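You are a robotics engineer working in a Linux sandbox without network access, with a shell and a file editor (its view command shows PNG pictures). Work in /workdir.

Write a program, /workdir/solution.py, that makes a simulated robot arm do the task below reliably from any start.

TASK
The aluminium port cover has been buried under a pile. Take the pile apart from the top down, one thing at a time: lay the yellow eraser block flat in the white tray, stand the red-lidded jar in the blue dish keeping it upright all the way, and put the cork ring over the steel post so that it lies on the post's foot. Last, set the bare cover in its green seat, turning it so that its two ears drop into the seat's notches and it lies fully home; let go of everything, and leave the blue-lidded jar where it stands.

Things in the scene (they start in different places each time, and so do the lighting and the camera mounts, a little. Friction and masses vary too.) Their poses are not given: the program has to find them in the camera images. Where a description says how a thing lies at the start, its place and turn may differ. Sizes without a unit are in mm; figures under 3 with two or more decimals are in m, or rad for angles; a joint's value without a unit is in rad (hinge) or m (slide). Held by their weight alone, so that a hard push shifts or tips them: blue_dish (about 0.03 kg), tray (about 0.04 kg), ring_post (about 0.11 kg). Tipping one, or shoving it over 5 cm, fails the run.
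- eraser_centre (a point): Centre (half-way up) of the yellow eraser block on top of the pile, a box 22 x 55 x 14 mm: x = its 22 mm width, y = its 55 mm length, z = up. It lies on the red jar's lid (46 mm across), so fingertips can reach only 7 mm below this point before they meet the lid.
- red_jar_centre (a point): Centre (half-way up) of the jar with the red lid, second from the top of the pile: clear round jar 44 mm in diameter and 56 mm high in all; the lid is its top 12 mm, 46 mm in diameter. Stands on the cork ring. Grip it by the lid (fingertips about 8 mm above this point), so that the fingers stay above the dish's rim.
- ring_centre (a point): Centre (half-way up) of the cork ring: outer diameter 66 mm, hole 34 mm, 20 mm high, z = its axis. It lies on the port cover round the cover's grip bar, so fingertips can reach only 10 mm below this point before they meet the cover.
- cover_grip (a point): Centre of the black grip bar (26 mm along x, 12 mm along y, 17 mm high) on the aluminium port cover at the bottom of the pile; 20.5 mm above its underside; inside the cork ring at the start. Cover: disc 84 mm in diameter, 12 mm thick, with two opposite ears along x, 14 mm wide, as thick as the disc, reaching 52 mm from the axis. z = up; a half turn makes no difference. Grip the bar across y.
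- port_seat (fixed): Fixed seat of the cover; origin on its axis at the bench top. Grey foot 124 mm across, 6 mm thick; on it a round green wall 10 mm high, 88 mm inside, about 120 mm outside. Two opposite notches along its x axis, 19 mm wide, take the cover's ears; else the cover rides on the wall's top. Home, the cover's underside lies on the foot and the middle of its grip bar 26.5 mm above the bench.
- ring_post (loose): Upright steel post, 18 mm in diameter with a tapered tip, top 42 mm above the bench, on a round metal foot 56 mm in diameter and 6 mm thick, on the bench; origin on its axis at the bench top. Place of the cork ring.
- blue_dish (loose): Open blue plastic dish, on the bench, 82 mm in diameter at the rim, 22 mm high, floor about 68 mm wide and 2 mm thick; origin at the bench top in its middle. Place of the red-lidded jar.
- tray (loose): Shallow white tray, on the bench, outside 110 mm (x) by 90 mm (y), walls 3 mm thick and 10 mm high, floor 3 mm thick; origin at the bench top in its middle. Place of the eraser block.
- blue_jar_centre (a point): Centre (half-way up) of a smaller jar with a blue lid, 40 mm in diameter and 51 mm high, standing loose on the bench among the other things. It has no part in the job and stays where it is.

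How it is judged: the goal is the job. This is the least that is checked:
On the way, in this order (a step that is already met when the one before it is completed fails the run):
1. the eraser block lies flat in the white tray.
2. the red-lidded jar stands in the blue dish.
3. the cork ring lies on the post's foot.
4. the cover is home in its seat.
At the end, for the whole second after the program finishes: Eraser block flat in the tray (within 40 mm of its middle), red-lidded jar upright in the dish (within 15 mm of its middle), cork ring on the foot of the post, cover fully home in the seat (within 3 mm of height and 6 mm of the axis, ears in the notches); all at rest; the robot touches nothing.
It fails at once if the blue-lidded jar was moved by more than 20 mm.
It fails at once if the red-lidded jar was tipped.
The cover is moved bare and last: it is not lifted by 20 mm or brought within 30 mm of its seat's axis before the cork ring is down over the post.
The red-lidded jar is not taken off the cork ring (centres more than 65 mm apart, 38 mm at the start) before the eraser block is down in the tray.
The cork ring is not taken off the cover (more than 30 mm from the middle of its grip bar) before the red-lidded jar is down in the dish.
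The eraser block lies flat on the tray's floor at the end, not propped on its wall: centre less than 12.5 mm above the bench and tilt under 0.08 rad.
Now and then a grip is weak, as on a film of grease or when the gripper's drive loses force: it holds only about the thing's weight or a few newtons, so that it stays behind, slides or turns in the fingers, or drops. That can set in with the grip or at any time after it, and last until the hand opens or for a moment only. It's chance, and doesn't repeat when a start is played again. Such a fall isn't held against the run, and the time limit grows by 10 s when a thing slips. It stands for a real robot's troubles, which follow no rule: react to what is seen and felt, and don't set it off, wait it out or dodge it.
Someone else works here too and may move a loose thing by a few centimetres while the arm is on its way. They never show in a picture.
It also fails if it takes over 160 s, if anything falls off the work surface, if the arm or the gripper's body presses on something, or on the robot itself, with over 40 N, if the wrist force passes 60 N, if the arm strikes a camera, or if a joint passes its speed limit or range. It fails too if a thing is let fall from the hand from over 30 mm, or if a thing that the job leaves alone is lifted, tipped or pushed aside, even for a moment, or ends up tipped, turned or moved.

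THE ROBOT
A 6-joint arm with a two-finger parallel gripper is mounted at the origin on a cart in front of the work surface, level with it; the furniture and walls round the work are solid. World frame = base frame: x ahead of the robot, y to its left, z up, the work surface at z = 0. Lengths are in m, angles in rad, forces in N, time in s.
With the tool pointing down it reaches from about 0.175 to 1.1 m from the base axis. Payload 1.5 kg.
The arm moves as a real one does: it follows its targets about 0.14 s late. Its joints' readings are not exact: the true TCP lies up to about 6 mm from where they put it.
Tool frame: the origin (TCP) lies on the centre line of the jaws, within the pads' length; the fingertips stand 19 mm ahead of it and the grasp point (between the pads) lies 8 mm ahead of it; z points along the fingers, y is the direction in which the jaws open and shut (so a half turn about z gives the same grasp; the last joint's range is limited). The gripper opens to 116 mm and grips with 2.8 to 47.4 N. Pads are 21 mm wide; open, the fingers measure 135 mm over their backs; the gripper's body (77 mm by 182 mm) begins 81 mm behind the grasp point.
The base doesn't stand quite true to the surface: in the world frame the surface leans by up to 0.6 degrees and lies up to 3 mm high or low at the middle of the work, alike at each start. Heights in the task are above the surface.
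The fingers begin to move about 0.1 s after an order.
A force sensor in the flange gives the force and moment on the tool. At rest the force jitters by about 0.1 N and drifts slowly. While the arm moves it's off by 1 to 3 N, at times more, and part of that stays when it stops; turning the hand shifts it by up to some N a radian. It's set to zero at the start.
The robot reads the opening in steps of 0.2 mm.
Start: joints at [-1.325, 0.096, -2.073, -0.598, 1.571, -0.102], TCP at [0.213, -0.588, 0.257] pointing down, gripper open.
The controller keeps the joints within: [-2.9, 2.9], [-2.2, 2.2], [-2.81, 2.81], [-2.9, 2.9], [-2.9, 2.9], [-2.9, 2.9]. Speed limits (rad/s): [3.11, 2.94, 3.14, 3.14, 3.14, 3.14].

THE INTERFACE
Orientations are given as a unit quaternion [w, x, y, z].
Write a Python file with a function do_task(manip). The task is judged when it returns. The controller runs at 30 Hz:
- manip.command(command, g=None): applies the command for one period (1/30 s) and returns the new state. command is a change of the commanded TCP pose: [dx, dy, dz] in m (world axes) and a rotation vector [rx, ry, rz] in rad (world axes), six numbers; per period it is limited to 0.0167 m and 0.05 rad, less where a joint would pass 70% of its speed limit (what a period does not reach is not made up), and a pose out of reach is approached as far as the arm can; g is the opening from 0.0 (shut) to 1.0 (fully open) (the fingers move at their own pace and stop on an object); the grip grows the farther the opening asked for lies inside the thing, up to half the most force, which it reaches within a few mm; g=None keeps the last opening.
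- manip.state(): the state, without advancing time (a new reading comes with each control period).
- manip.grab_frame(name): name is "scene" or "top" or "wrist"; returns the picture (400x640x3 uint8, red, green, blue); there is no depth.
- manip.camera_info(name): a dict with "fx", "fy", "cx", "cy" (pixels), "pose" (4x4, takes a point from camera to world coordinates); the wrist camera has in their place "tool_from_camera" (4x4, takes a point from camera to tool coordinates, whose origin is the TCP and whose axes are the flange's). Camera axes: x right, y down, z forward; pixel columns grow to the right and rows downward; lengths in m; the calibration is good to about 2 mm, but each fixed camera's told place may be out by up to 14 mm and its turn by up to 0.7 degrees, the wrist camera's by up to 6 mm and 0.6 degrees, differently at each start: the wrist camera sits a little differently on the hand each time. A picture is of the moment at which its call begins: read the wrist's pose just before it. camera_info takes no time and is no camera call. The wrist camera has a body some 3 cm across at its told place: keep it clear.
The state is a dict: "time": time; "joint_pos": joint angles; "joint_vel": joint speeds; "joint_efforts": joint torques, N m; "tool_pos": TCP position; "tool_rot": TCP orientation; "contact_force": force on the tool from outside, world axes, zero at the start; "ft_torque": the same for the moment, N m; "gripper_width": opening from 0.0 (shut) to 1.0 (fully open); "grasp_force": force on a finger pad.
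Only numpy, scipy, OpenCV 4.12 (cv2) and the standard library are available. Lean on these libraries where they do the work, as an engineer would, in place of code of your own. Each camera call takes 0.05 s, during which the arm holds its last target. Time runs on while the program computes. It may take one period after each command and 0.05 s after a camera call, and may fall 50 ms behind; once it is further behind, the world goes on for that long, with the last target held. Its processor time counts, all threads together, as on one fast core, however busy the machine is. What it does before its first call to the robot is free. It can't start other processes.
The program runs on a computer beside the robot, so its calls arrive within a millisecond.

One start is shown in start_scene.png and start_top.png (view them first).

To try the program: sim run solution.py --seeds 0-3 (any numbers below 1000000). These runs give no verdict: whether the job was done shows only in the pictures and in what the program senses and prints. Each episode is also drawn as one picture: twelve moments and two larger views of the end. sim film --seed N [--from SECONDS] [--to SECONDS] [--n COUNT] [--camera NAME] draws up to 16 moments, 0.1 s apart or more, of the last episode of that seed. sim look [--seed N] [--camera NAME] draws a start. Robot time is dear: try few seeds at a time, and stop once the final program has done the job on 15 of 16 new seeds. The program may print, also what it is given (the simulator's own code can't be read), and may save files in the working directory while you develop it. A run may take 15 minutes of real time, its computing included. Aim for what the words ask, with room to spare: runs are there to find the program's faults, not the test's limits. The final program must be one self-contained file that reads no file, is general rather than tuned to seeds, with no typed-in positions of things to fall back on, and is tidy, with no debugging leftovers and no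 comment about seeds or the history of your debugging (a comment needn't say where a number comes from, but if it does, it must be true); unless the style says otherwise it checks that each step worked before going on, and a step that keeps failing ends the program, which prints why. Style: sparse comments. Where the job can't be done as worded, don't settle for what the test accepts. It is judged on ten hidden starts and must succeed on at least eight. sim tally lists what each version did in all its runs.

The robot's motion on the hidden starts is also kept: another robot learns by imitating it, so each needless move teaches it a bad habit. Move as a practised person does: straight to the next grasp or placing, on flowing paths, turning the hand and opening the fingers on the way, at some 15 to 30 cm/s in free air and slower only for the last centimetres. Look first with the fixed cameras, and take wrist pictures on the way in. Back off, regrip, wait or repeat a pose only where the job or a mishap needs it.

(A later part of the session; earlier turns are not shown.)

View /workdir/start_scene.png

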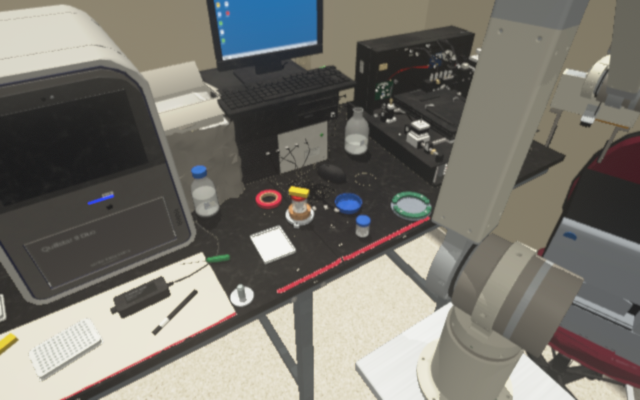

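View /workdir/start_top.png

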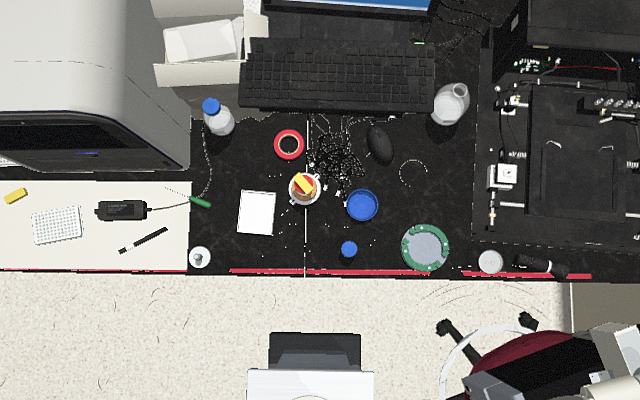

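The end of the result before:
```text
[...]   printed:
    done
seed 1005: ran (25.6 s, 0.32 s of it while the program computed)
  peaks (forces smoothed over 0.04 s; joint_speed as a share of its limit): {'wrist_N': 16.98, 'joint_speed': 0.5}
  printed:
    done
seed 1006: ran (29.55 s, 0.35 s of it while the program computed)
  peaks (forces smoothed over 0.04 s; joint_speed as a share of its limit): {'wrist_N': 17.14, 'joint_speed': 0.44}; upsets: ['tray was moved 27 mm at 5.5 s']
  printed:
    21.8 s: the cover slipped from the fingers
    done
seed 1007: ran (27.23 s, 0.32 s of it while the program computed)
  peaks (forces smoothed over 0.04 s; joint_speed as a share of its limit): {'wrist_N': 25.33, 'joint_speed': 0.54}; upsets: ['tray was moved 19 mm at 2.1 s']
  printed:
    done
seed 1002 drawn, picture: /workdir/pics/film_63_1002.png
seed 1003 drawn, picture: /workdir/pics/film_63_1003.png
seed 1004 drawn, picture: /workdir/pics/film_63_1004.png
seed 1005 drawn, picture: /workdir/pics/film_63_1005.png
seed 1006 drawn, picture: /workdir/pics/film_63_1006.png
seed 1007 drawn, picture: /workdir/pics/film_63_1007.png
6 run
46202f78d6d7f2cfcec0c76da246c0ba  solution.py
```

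```bash
cd /workdir && cat > ends.py <<'E'
import sys,glob,cv2,numpy as np
O=[]
for s in sys.argv[1:]:
    p=max(glob.glob(f'pics/film_*_{s}.png'),key=lambda p:int(p.split('_')[1]));im=cv2.imread(p)[675:]
    w=im[100:380,180:480];t=cv2.resize(im[140:340,730:1130],None,fx=1.4,fy=1.4,interpolation=cv2.INTER_CUBIC)
    b=np.hstack([w,t]);cv2.putText(b,s,(5,22),0,.8,(0,255,255),2);O.append(b)
O+=[O[0]*0]*(len(O)%2);cv2.imwrite('m.png',np.vstack([np.hstack(O[i:i+2]) for i in range(0,len(O),2)]))
E
python3 ends.py 1000 1001 1002 1003 1004 1005 1006 1007
```

View /workdir/m.png

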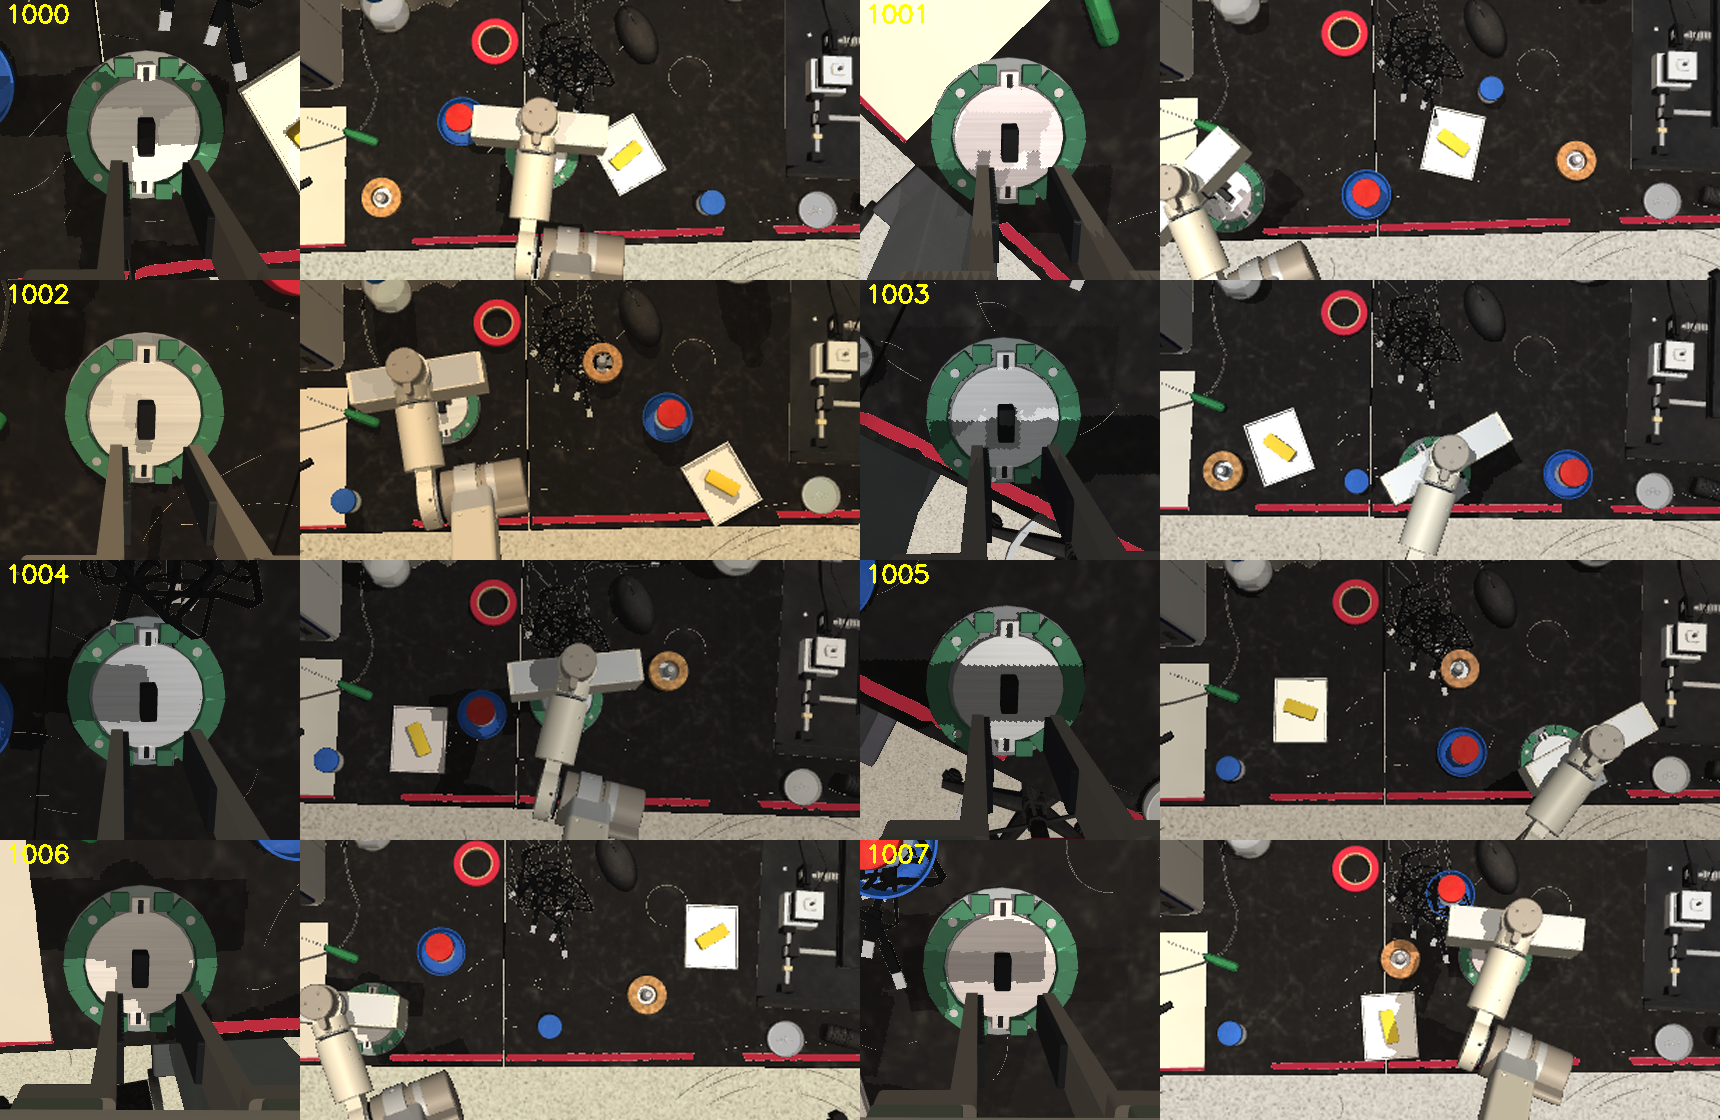

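```bash
cd /workdir && sim run solution.py --seeds 1008-1013 | grep -v drawn
```

```text
seed 1008: ran (28.12 s, 0.34 s of it while the program computed)
  peaks (forces smoothed over 0.04 s; joint_speed as a share of its limit): {'wrist_N': 12.98, 'joint_speed': 0.56}; upsets: ['tray was moved 19 mm at 1.4 s']
  printed:
    done
seed 1009: ran (24.87 s, 0.33 s of it while the program computed)
  peaks (forces smoothed over 0.04 s; joint_speed as a share of its limit): {'wrist_N': 18.78, 'joint_speed': 0.37}; upsets: ['tray was moved 32 mm at 2.8 s']
  printed:
    done
seed 1010: ran (27.85 s, 0.35 s of it while the program computed)
  peaks (forces smoothed over 0.04 s; joint_speed as a share of its limit): {'wrist_N': 16.85, 'joint_speed': 0.38}
  printed:
    done
seed 1011: ran (26.52 s, 0.33 s of it while the program computed)
  peaks (forces smoothed over 0.04 s; joint_speed as a share of its limit): {'wrist_N': 16.9, 'joint_speed': 0.24}; upsets: ['tray was moved 32 mm at 2.5 s']
  printed:
    done
seed 1012: ran (25.23 s, 0.3 s of it while the program computed)
  peaks (forces smoothed over 0.04 s; joint_speed as a share of its limit): {'wrist_N': 14.3, 'joint_speed': 0.51}
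  printed:
    done
seed 1013: ran (24.61 s, 0.33 s of it while the program computed)
  peaks (forces smoothed over 0.04 s; joint_speed as a share of its limit): {'wrist_N': 16.8, 'joint_speed': 0.52}; upsets: ['tray was moved 30 mm at 2.9 s']
  printed:
    done
6 run
```

```bash
cd /workdir && md5sum solution.py && sim run solution.py --seeds 1014-1019 | grep -v drawn; python3 ends.py 1008 1009 1010 1011 1012 1013 1014 1015 1016 1017 1018 1019; sim tally
```

View /workdir/m.png

```text
46202f78d6d7f2cfcec0c76da246c0ba  solution.py
seed 1014: ran (22.14 s, 0.31 s of it while the program computed)
  peaks (forces smoothed over 0.04 s; joint_speed as a share of its limit): {'wrist_N': 15.97, 'joint_speed': 0.31}
  printed:
    4.9 s: the eraser slipped from the fingers
    18.7 s: the post is not where it was
    stopped: the post cannot be found
seed 1015: ran (27.63 s, 0.32 s of it while the program computed)
  peaks (forces smoothed over 0.04 s; joint_speed as a share of its limit): {'wrist_N': 15.13, 'joint_speed': 0.38}; upsets: ['tray was moved 29 mm at 3.0 s']
  printed:
    done
seed 1016: ran (26.63 s, 0.33 s of it while the program computed)
  peaks (forces smoothed over 0.04 s; joint_speed as a share of its limit): {'wrist_N': 16.64, 'joint_speed': 0.26}; upsets: ['tray was moved 24 mm at 3.2 s']
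  printed:
    done
seed 1017: ran (25.21 s, 0.31 s of it while the program computed)
  peaks (forces smoothed over 0.04 s; joint_speed as a share of its limit): {'wrist_N': 20.04, 'joint_speed': 0.54}
  printed:
    done
seed 1018: ran (27.4 s, 0.3 s of it while the program computed)
  peaks (forces smoothed over 0.04 s; joint_speed as a share of its limit): {'wrist_N': 20.06, 'joint_speed': 0.46}
  printed:
    done
seed 1019: ran (27.56 s, 0.34 s of it while the program computed)
  peaks (forces smoothed over 0.04 s; joint_speed as a share of its limit): {'wrist_N': 19.71, 'joint_speed': 0.52}; upsets: ['tray was moved 17 mm at 4.0 s']
  printed:
    done
6 run
versions 1-6: 14 runs
version 7, dev.py: 6 runs, on seeds 7,13,15,17,21,28; peak wrist force 19 N, highest fall 3 mm, largest shift of a thing to be left alone 0 mm
version 8, dev.py: 8 runs, on seeds 8-9,12,14,16,18-20; peak wrist force 43 N, highest fall 0 mm, largest shift of a thing to be left alone 0 mm
version 9, dev.py: 6 runs, on seeds 3,18,22-23,30,39; peak wrist force 24 N, highest fall 0 mm, largest shift of a thing to be left alone 0 mm
version 10, dev.py: 6 runs, on seeds 30,104,111,114,182,184; peak wrist force 61 N, highest fall 0 mm, largest shift of a thing to be left alone 0 mm
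version 11, probe3.py: 1 runs, on seeds 111; peak wrist force 1 N, highest fall 0 mm, largest shift of a thing to be left alone 0 mm
version 12, dev.py: 4 runs, on seeds 111,189,209,213; peak wrist force 18 N, highest fall 0 mm, largest shift of a thing to be left alone 0 mm
version 13, dev.py: 2 runs, on seeds 40-41; peak wrist force 19 N, highest fall 66 mm, largest shift of a thing to be left alone 0 mm
version 14, dev.py: 2 runs, on seeds 40-41; peak wrist force 17 N, highest fall 66 mm, largest shift of a thing to be left alone 0 mm
version 15, dev.py: 2 runs, on seeds 40-41; peak wrist force 13 N, highest fall 66 mm, largest shift of a thing to be left alone 0 mm
version 16, solution.py: 4 runs, on seeds 1000-1003; peak wrist force 18 N, highest fall 0 mm, largest shift of a thing to be left alone 0 mm
version 17, dev.py: 2 runs, on seeds 1002-1003; peak wrist force 18 N, highest fall 0 mm, largest shift of a thing to be left alone 0 mm
version 18, solution.py as it stands: 18 runs, on seeds 1002-1019; peak wrist force 25 N, highest fall 0 mm, largest shift of a thing to be left alone 0 mm
```

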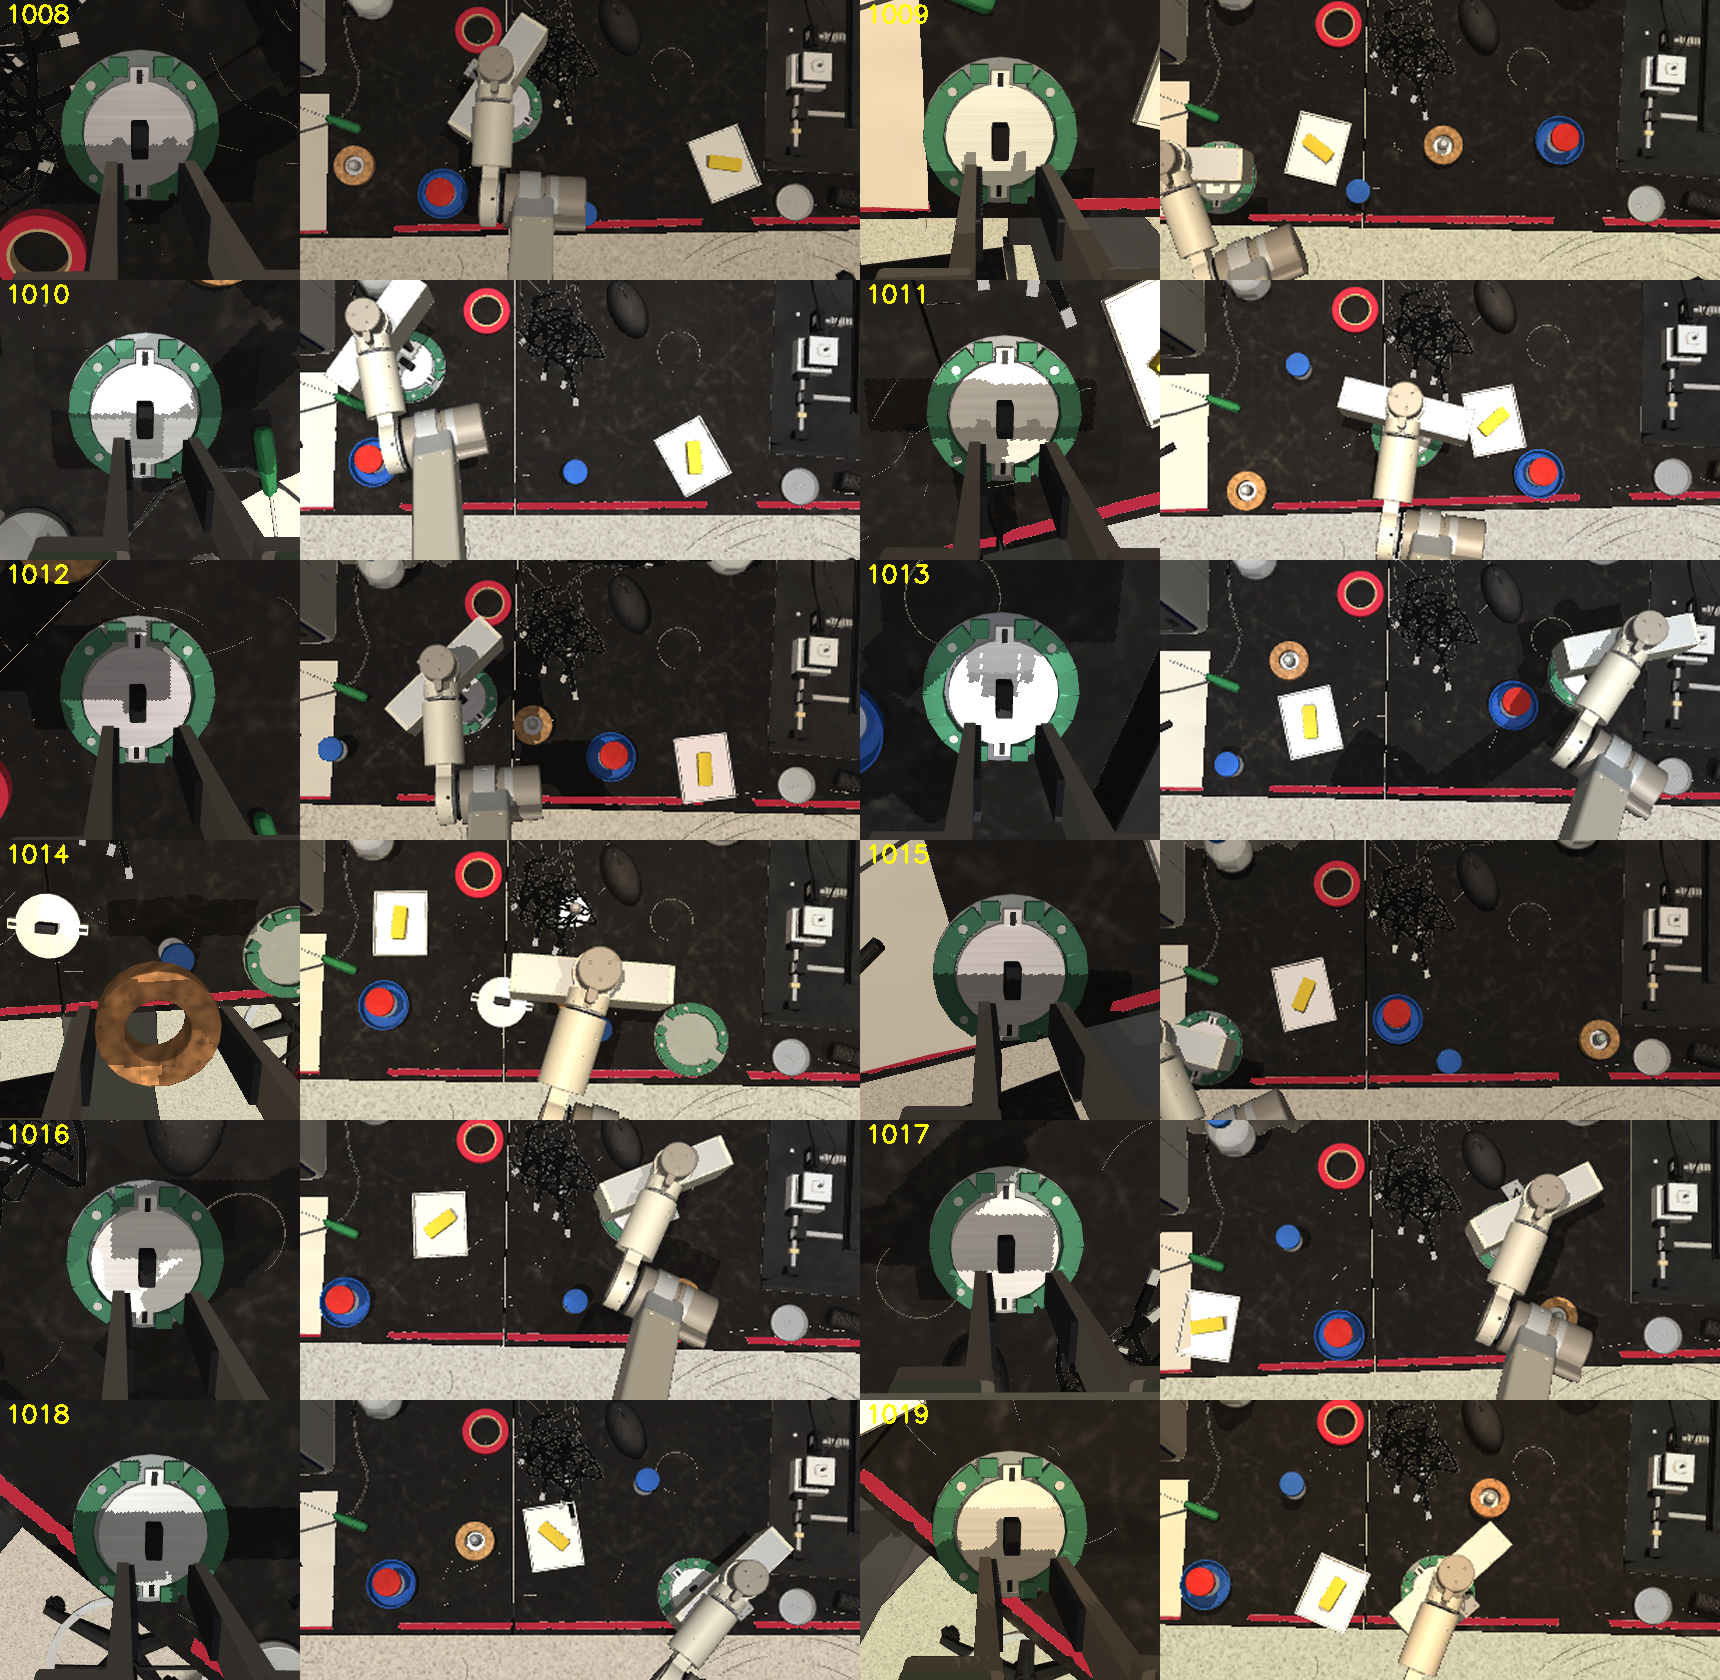

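```bash
cd /workdir && python3 - <<'E'
import glob,cv2,numpy as np
O=[]
for s in('1010','1016','1017','1014'):
    p=max(glob.glob(f'pics/film_*_{s}.png'),key=lambda p:int(p.split('_')[1]));im=cv2.imread(p)
    b=np.hstack([cv2.resize(im[450+80:450+185,300*k+70:300*k+230],None,fx=3.4,fy=3.4,interpolation=cv2.INTER_CUBIC) for k in(0,1,3)]);cv2.putText(b,s,(5,22),0,.8,(0,255,255),2);O.append(b)
cv2.imwrite('m.png',np.vstack(O))
E
grep -nE "seed|debug|open\(|pickle|TODO" solution.py; grep -n "^import\|^from" solution.py; wc -l solution.py; md5sum solution.py
```

View /workdir/m.png

```text
6:from collections import deque, namedtuple
7:from dataclasses import dataclass, field, replace
8:from functools import cache
10:import cv2
11:import numpy as np
12:from scipy.ndimage import maximum_filter
13:from scipy.spatial.transform import Rotation
1032 solution.py
46202f78d6d7f2cfcec0c76da246c0ba  solution.py
```

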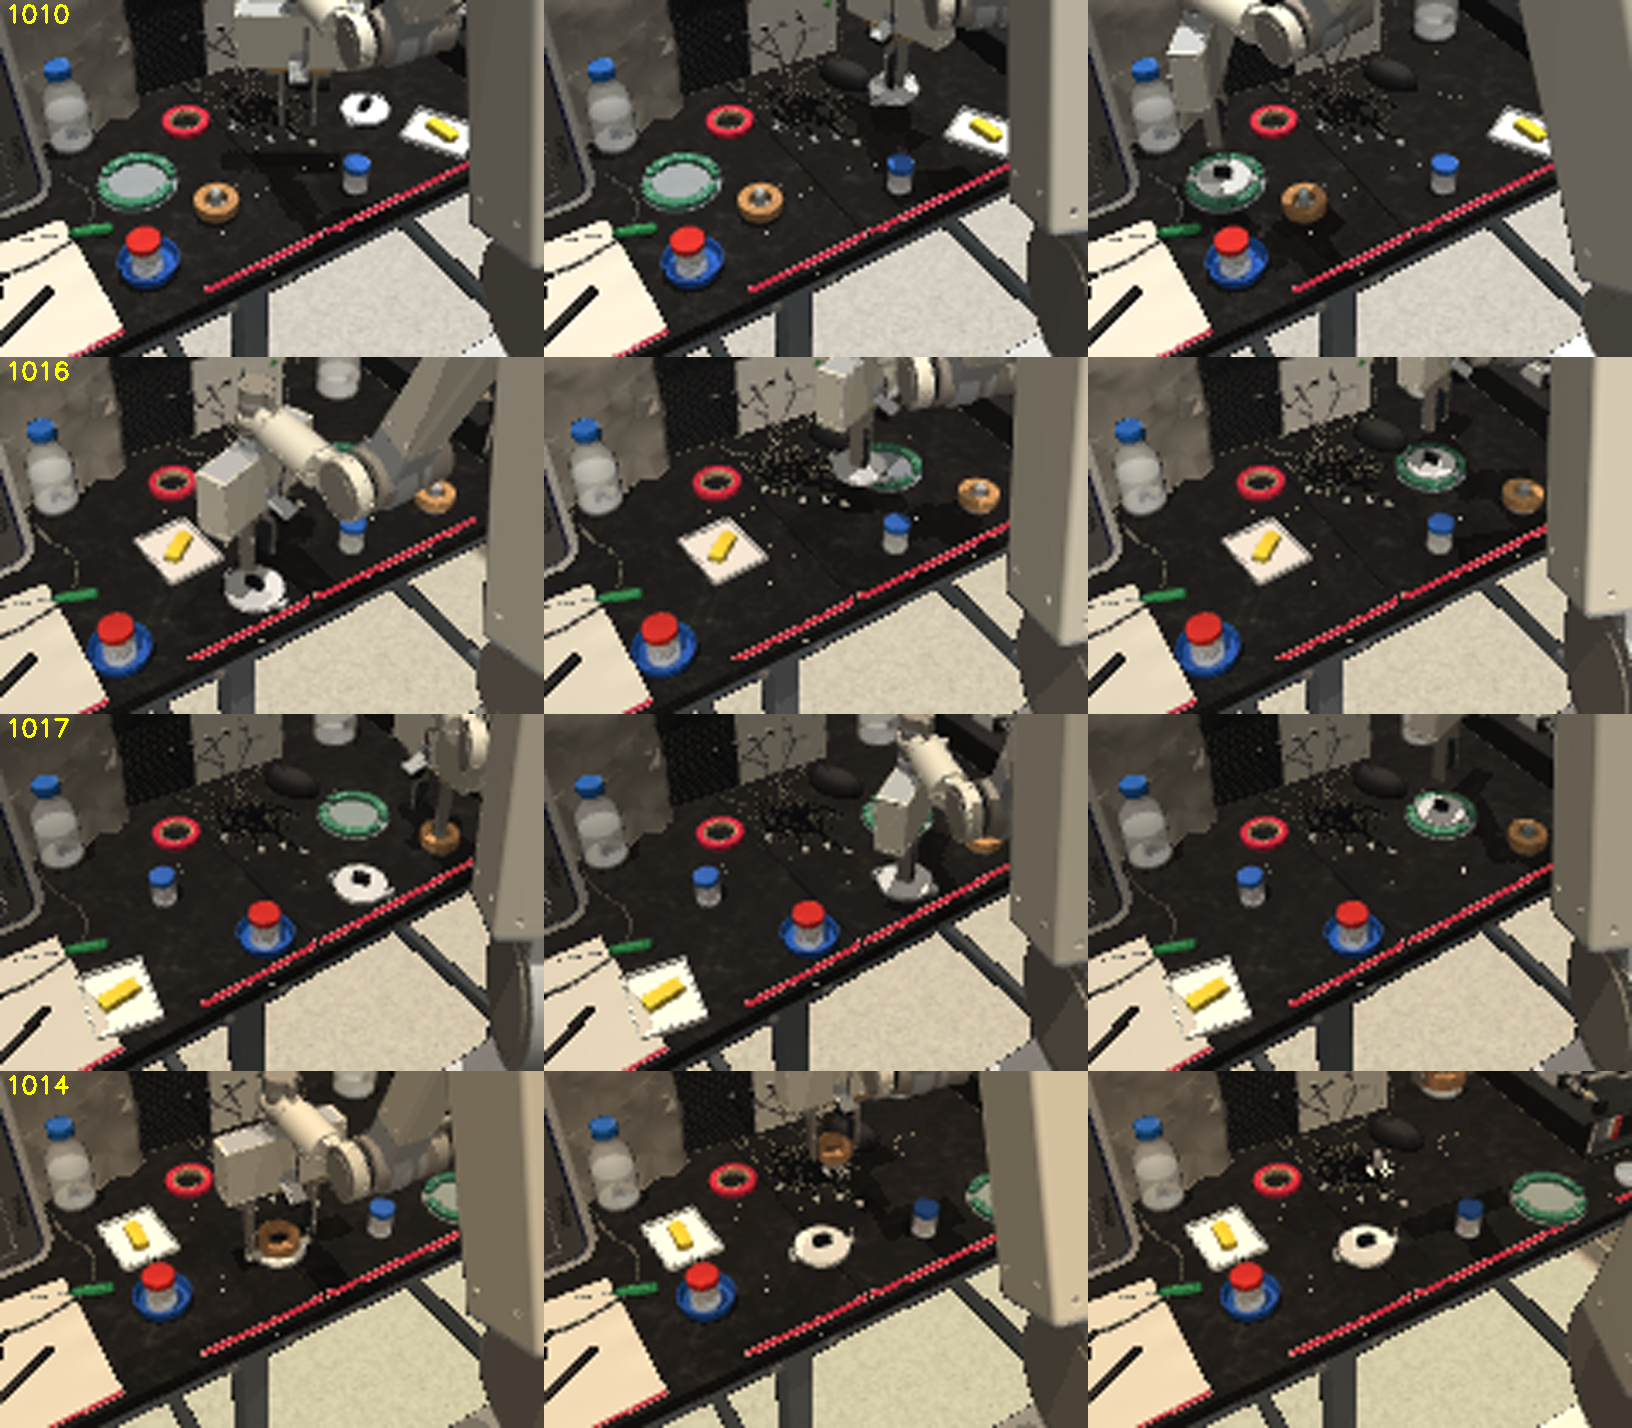

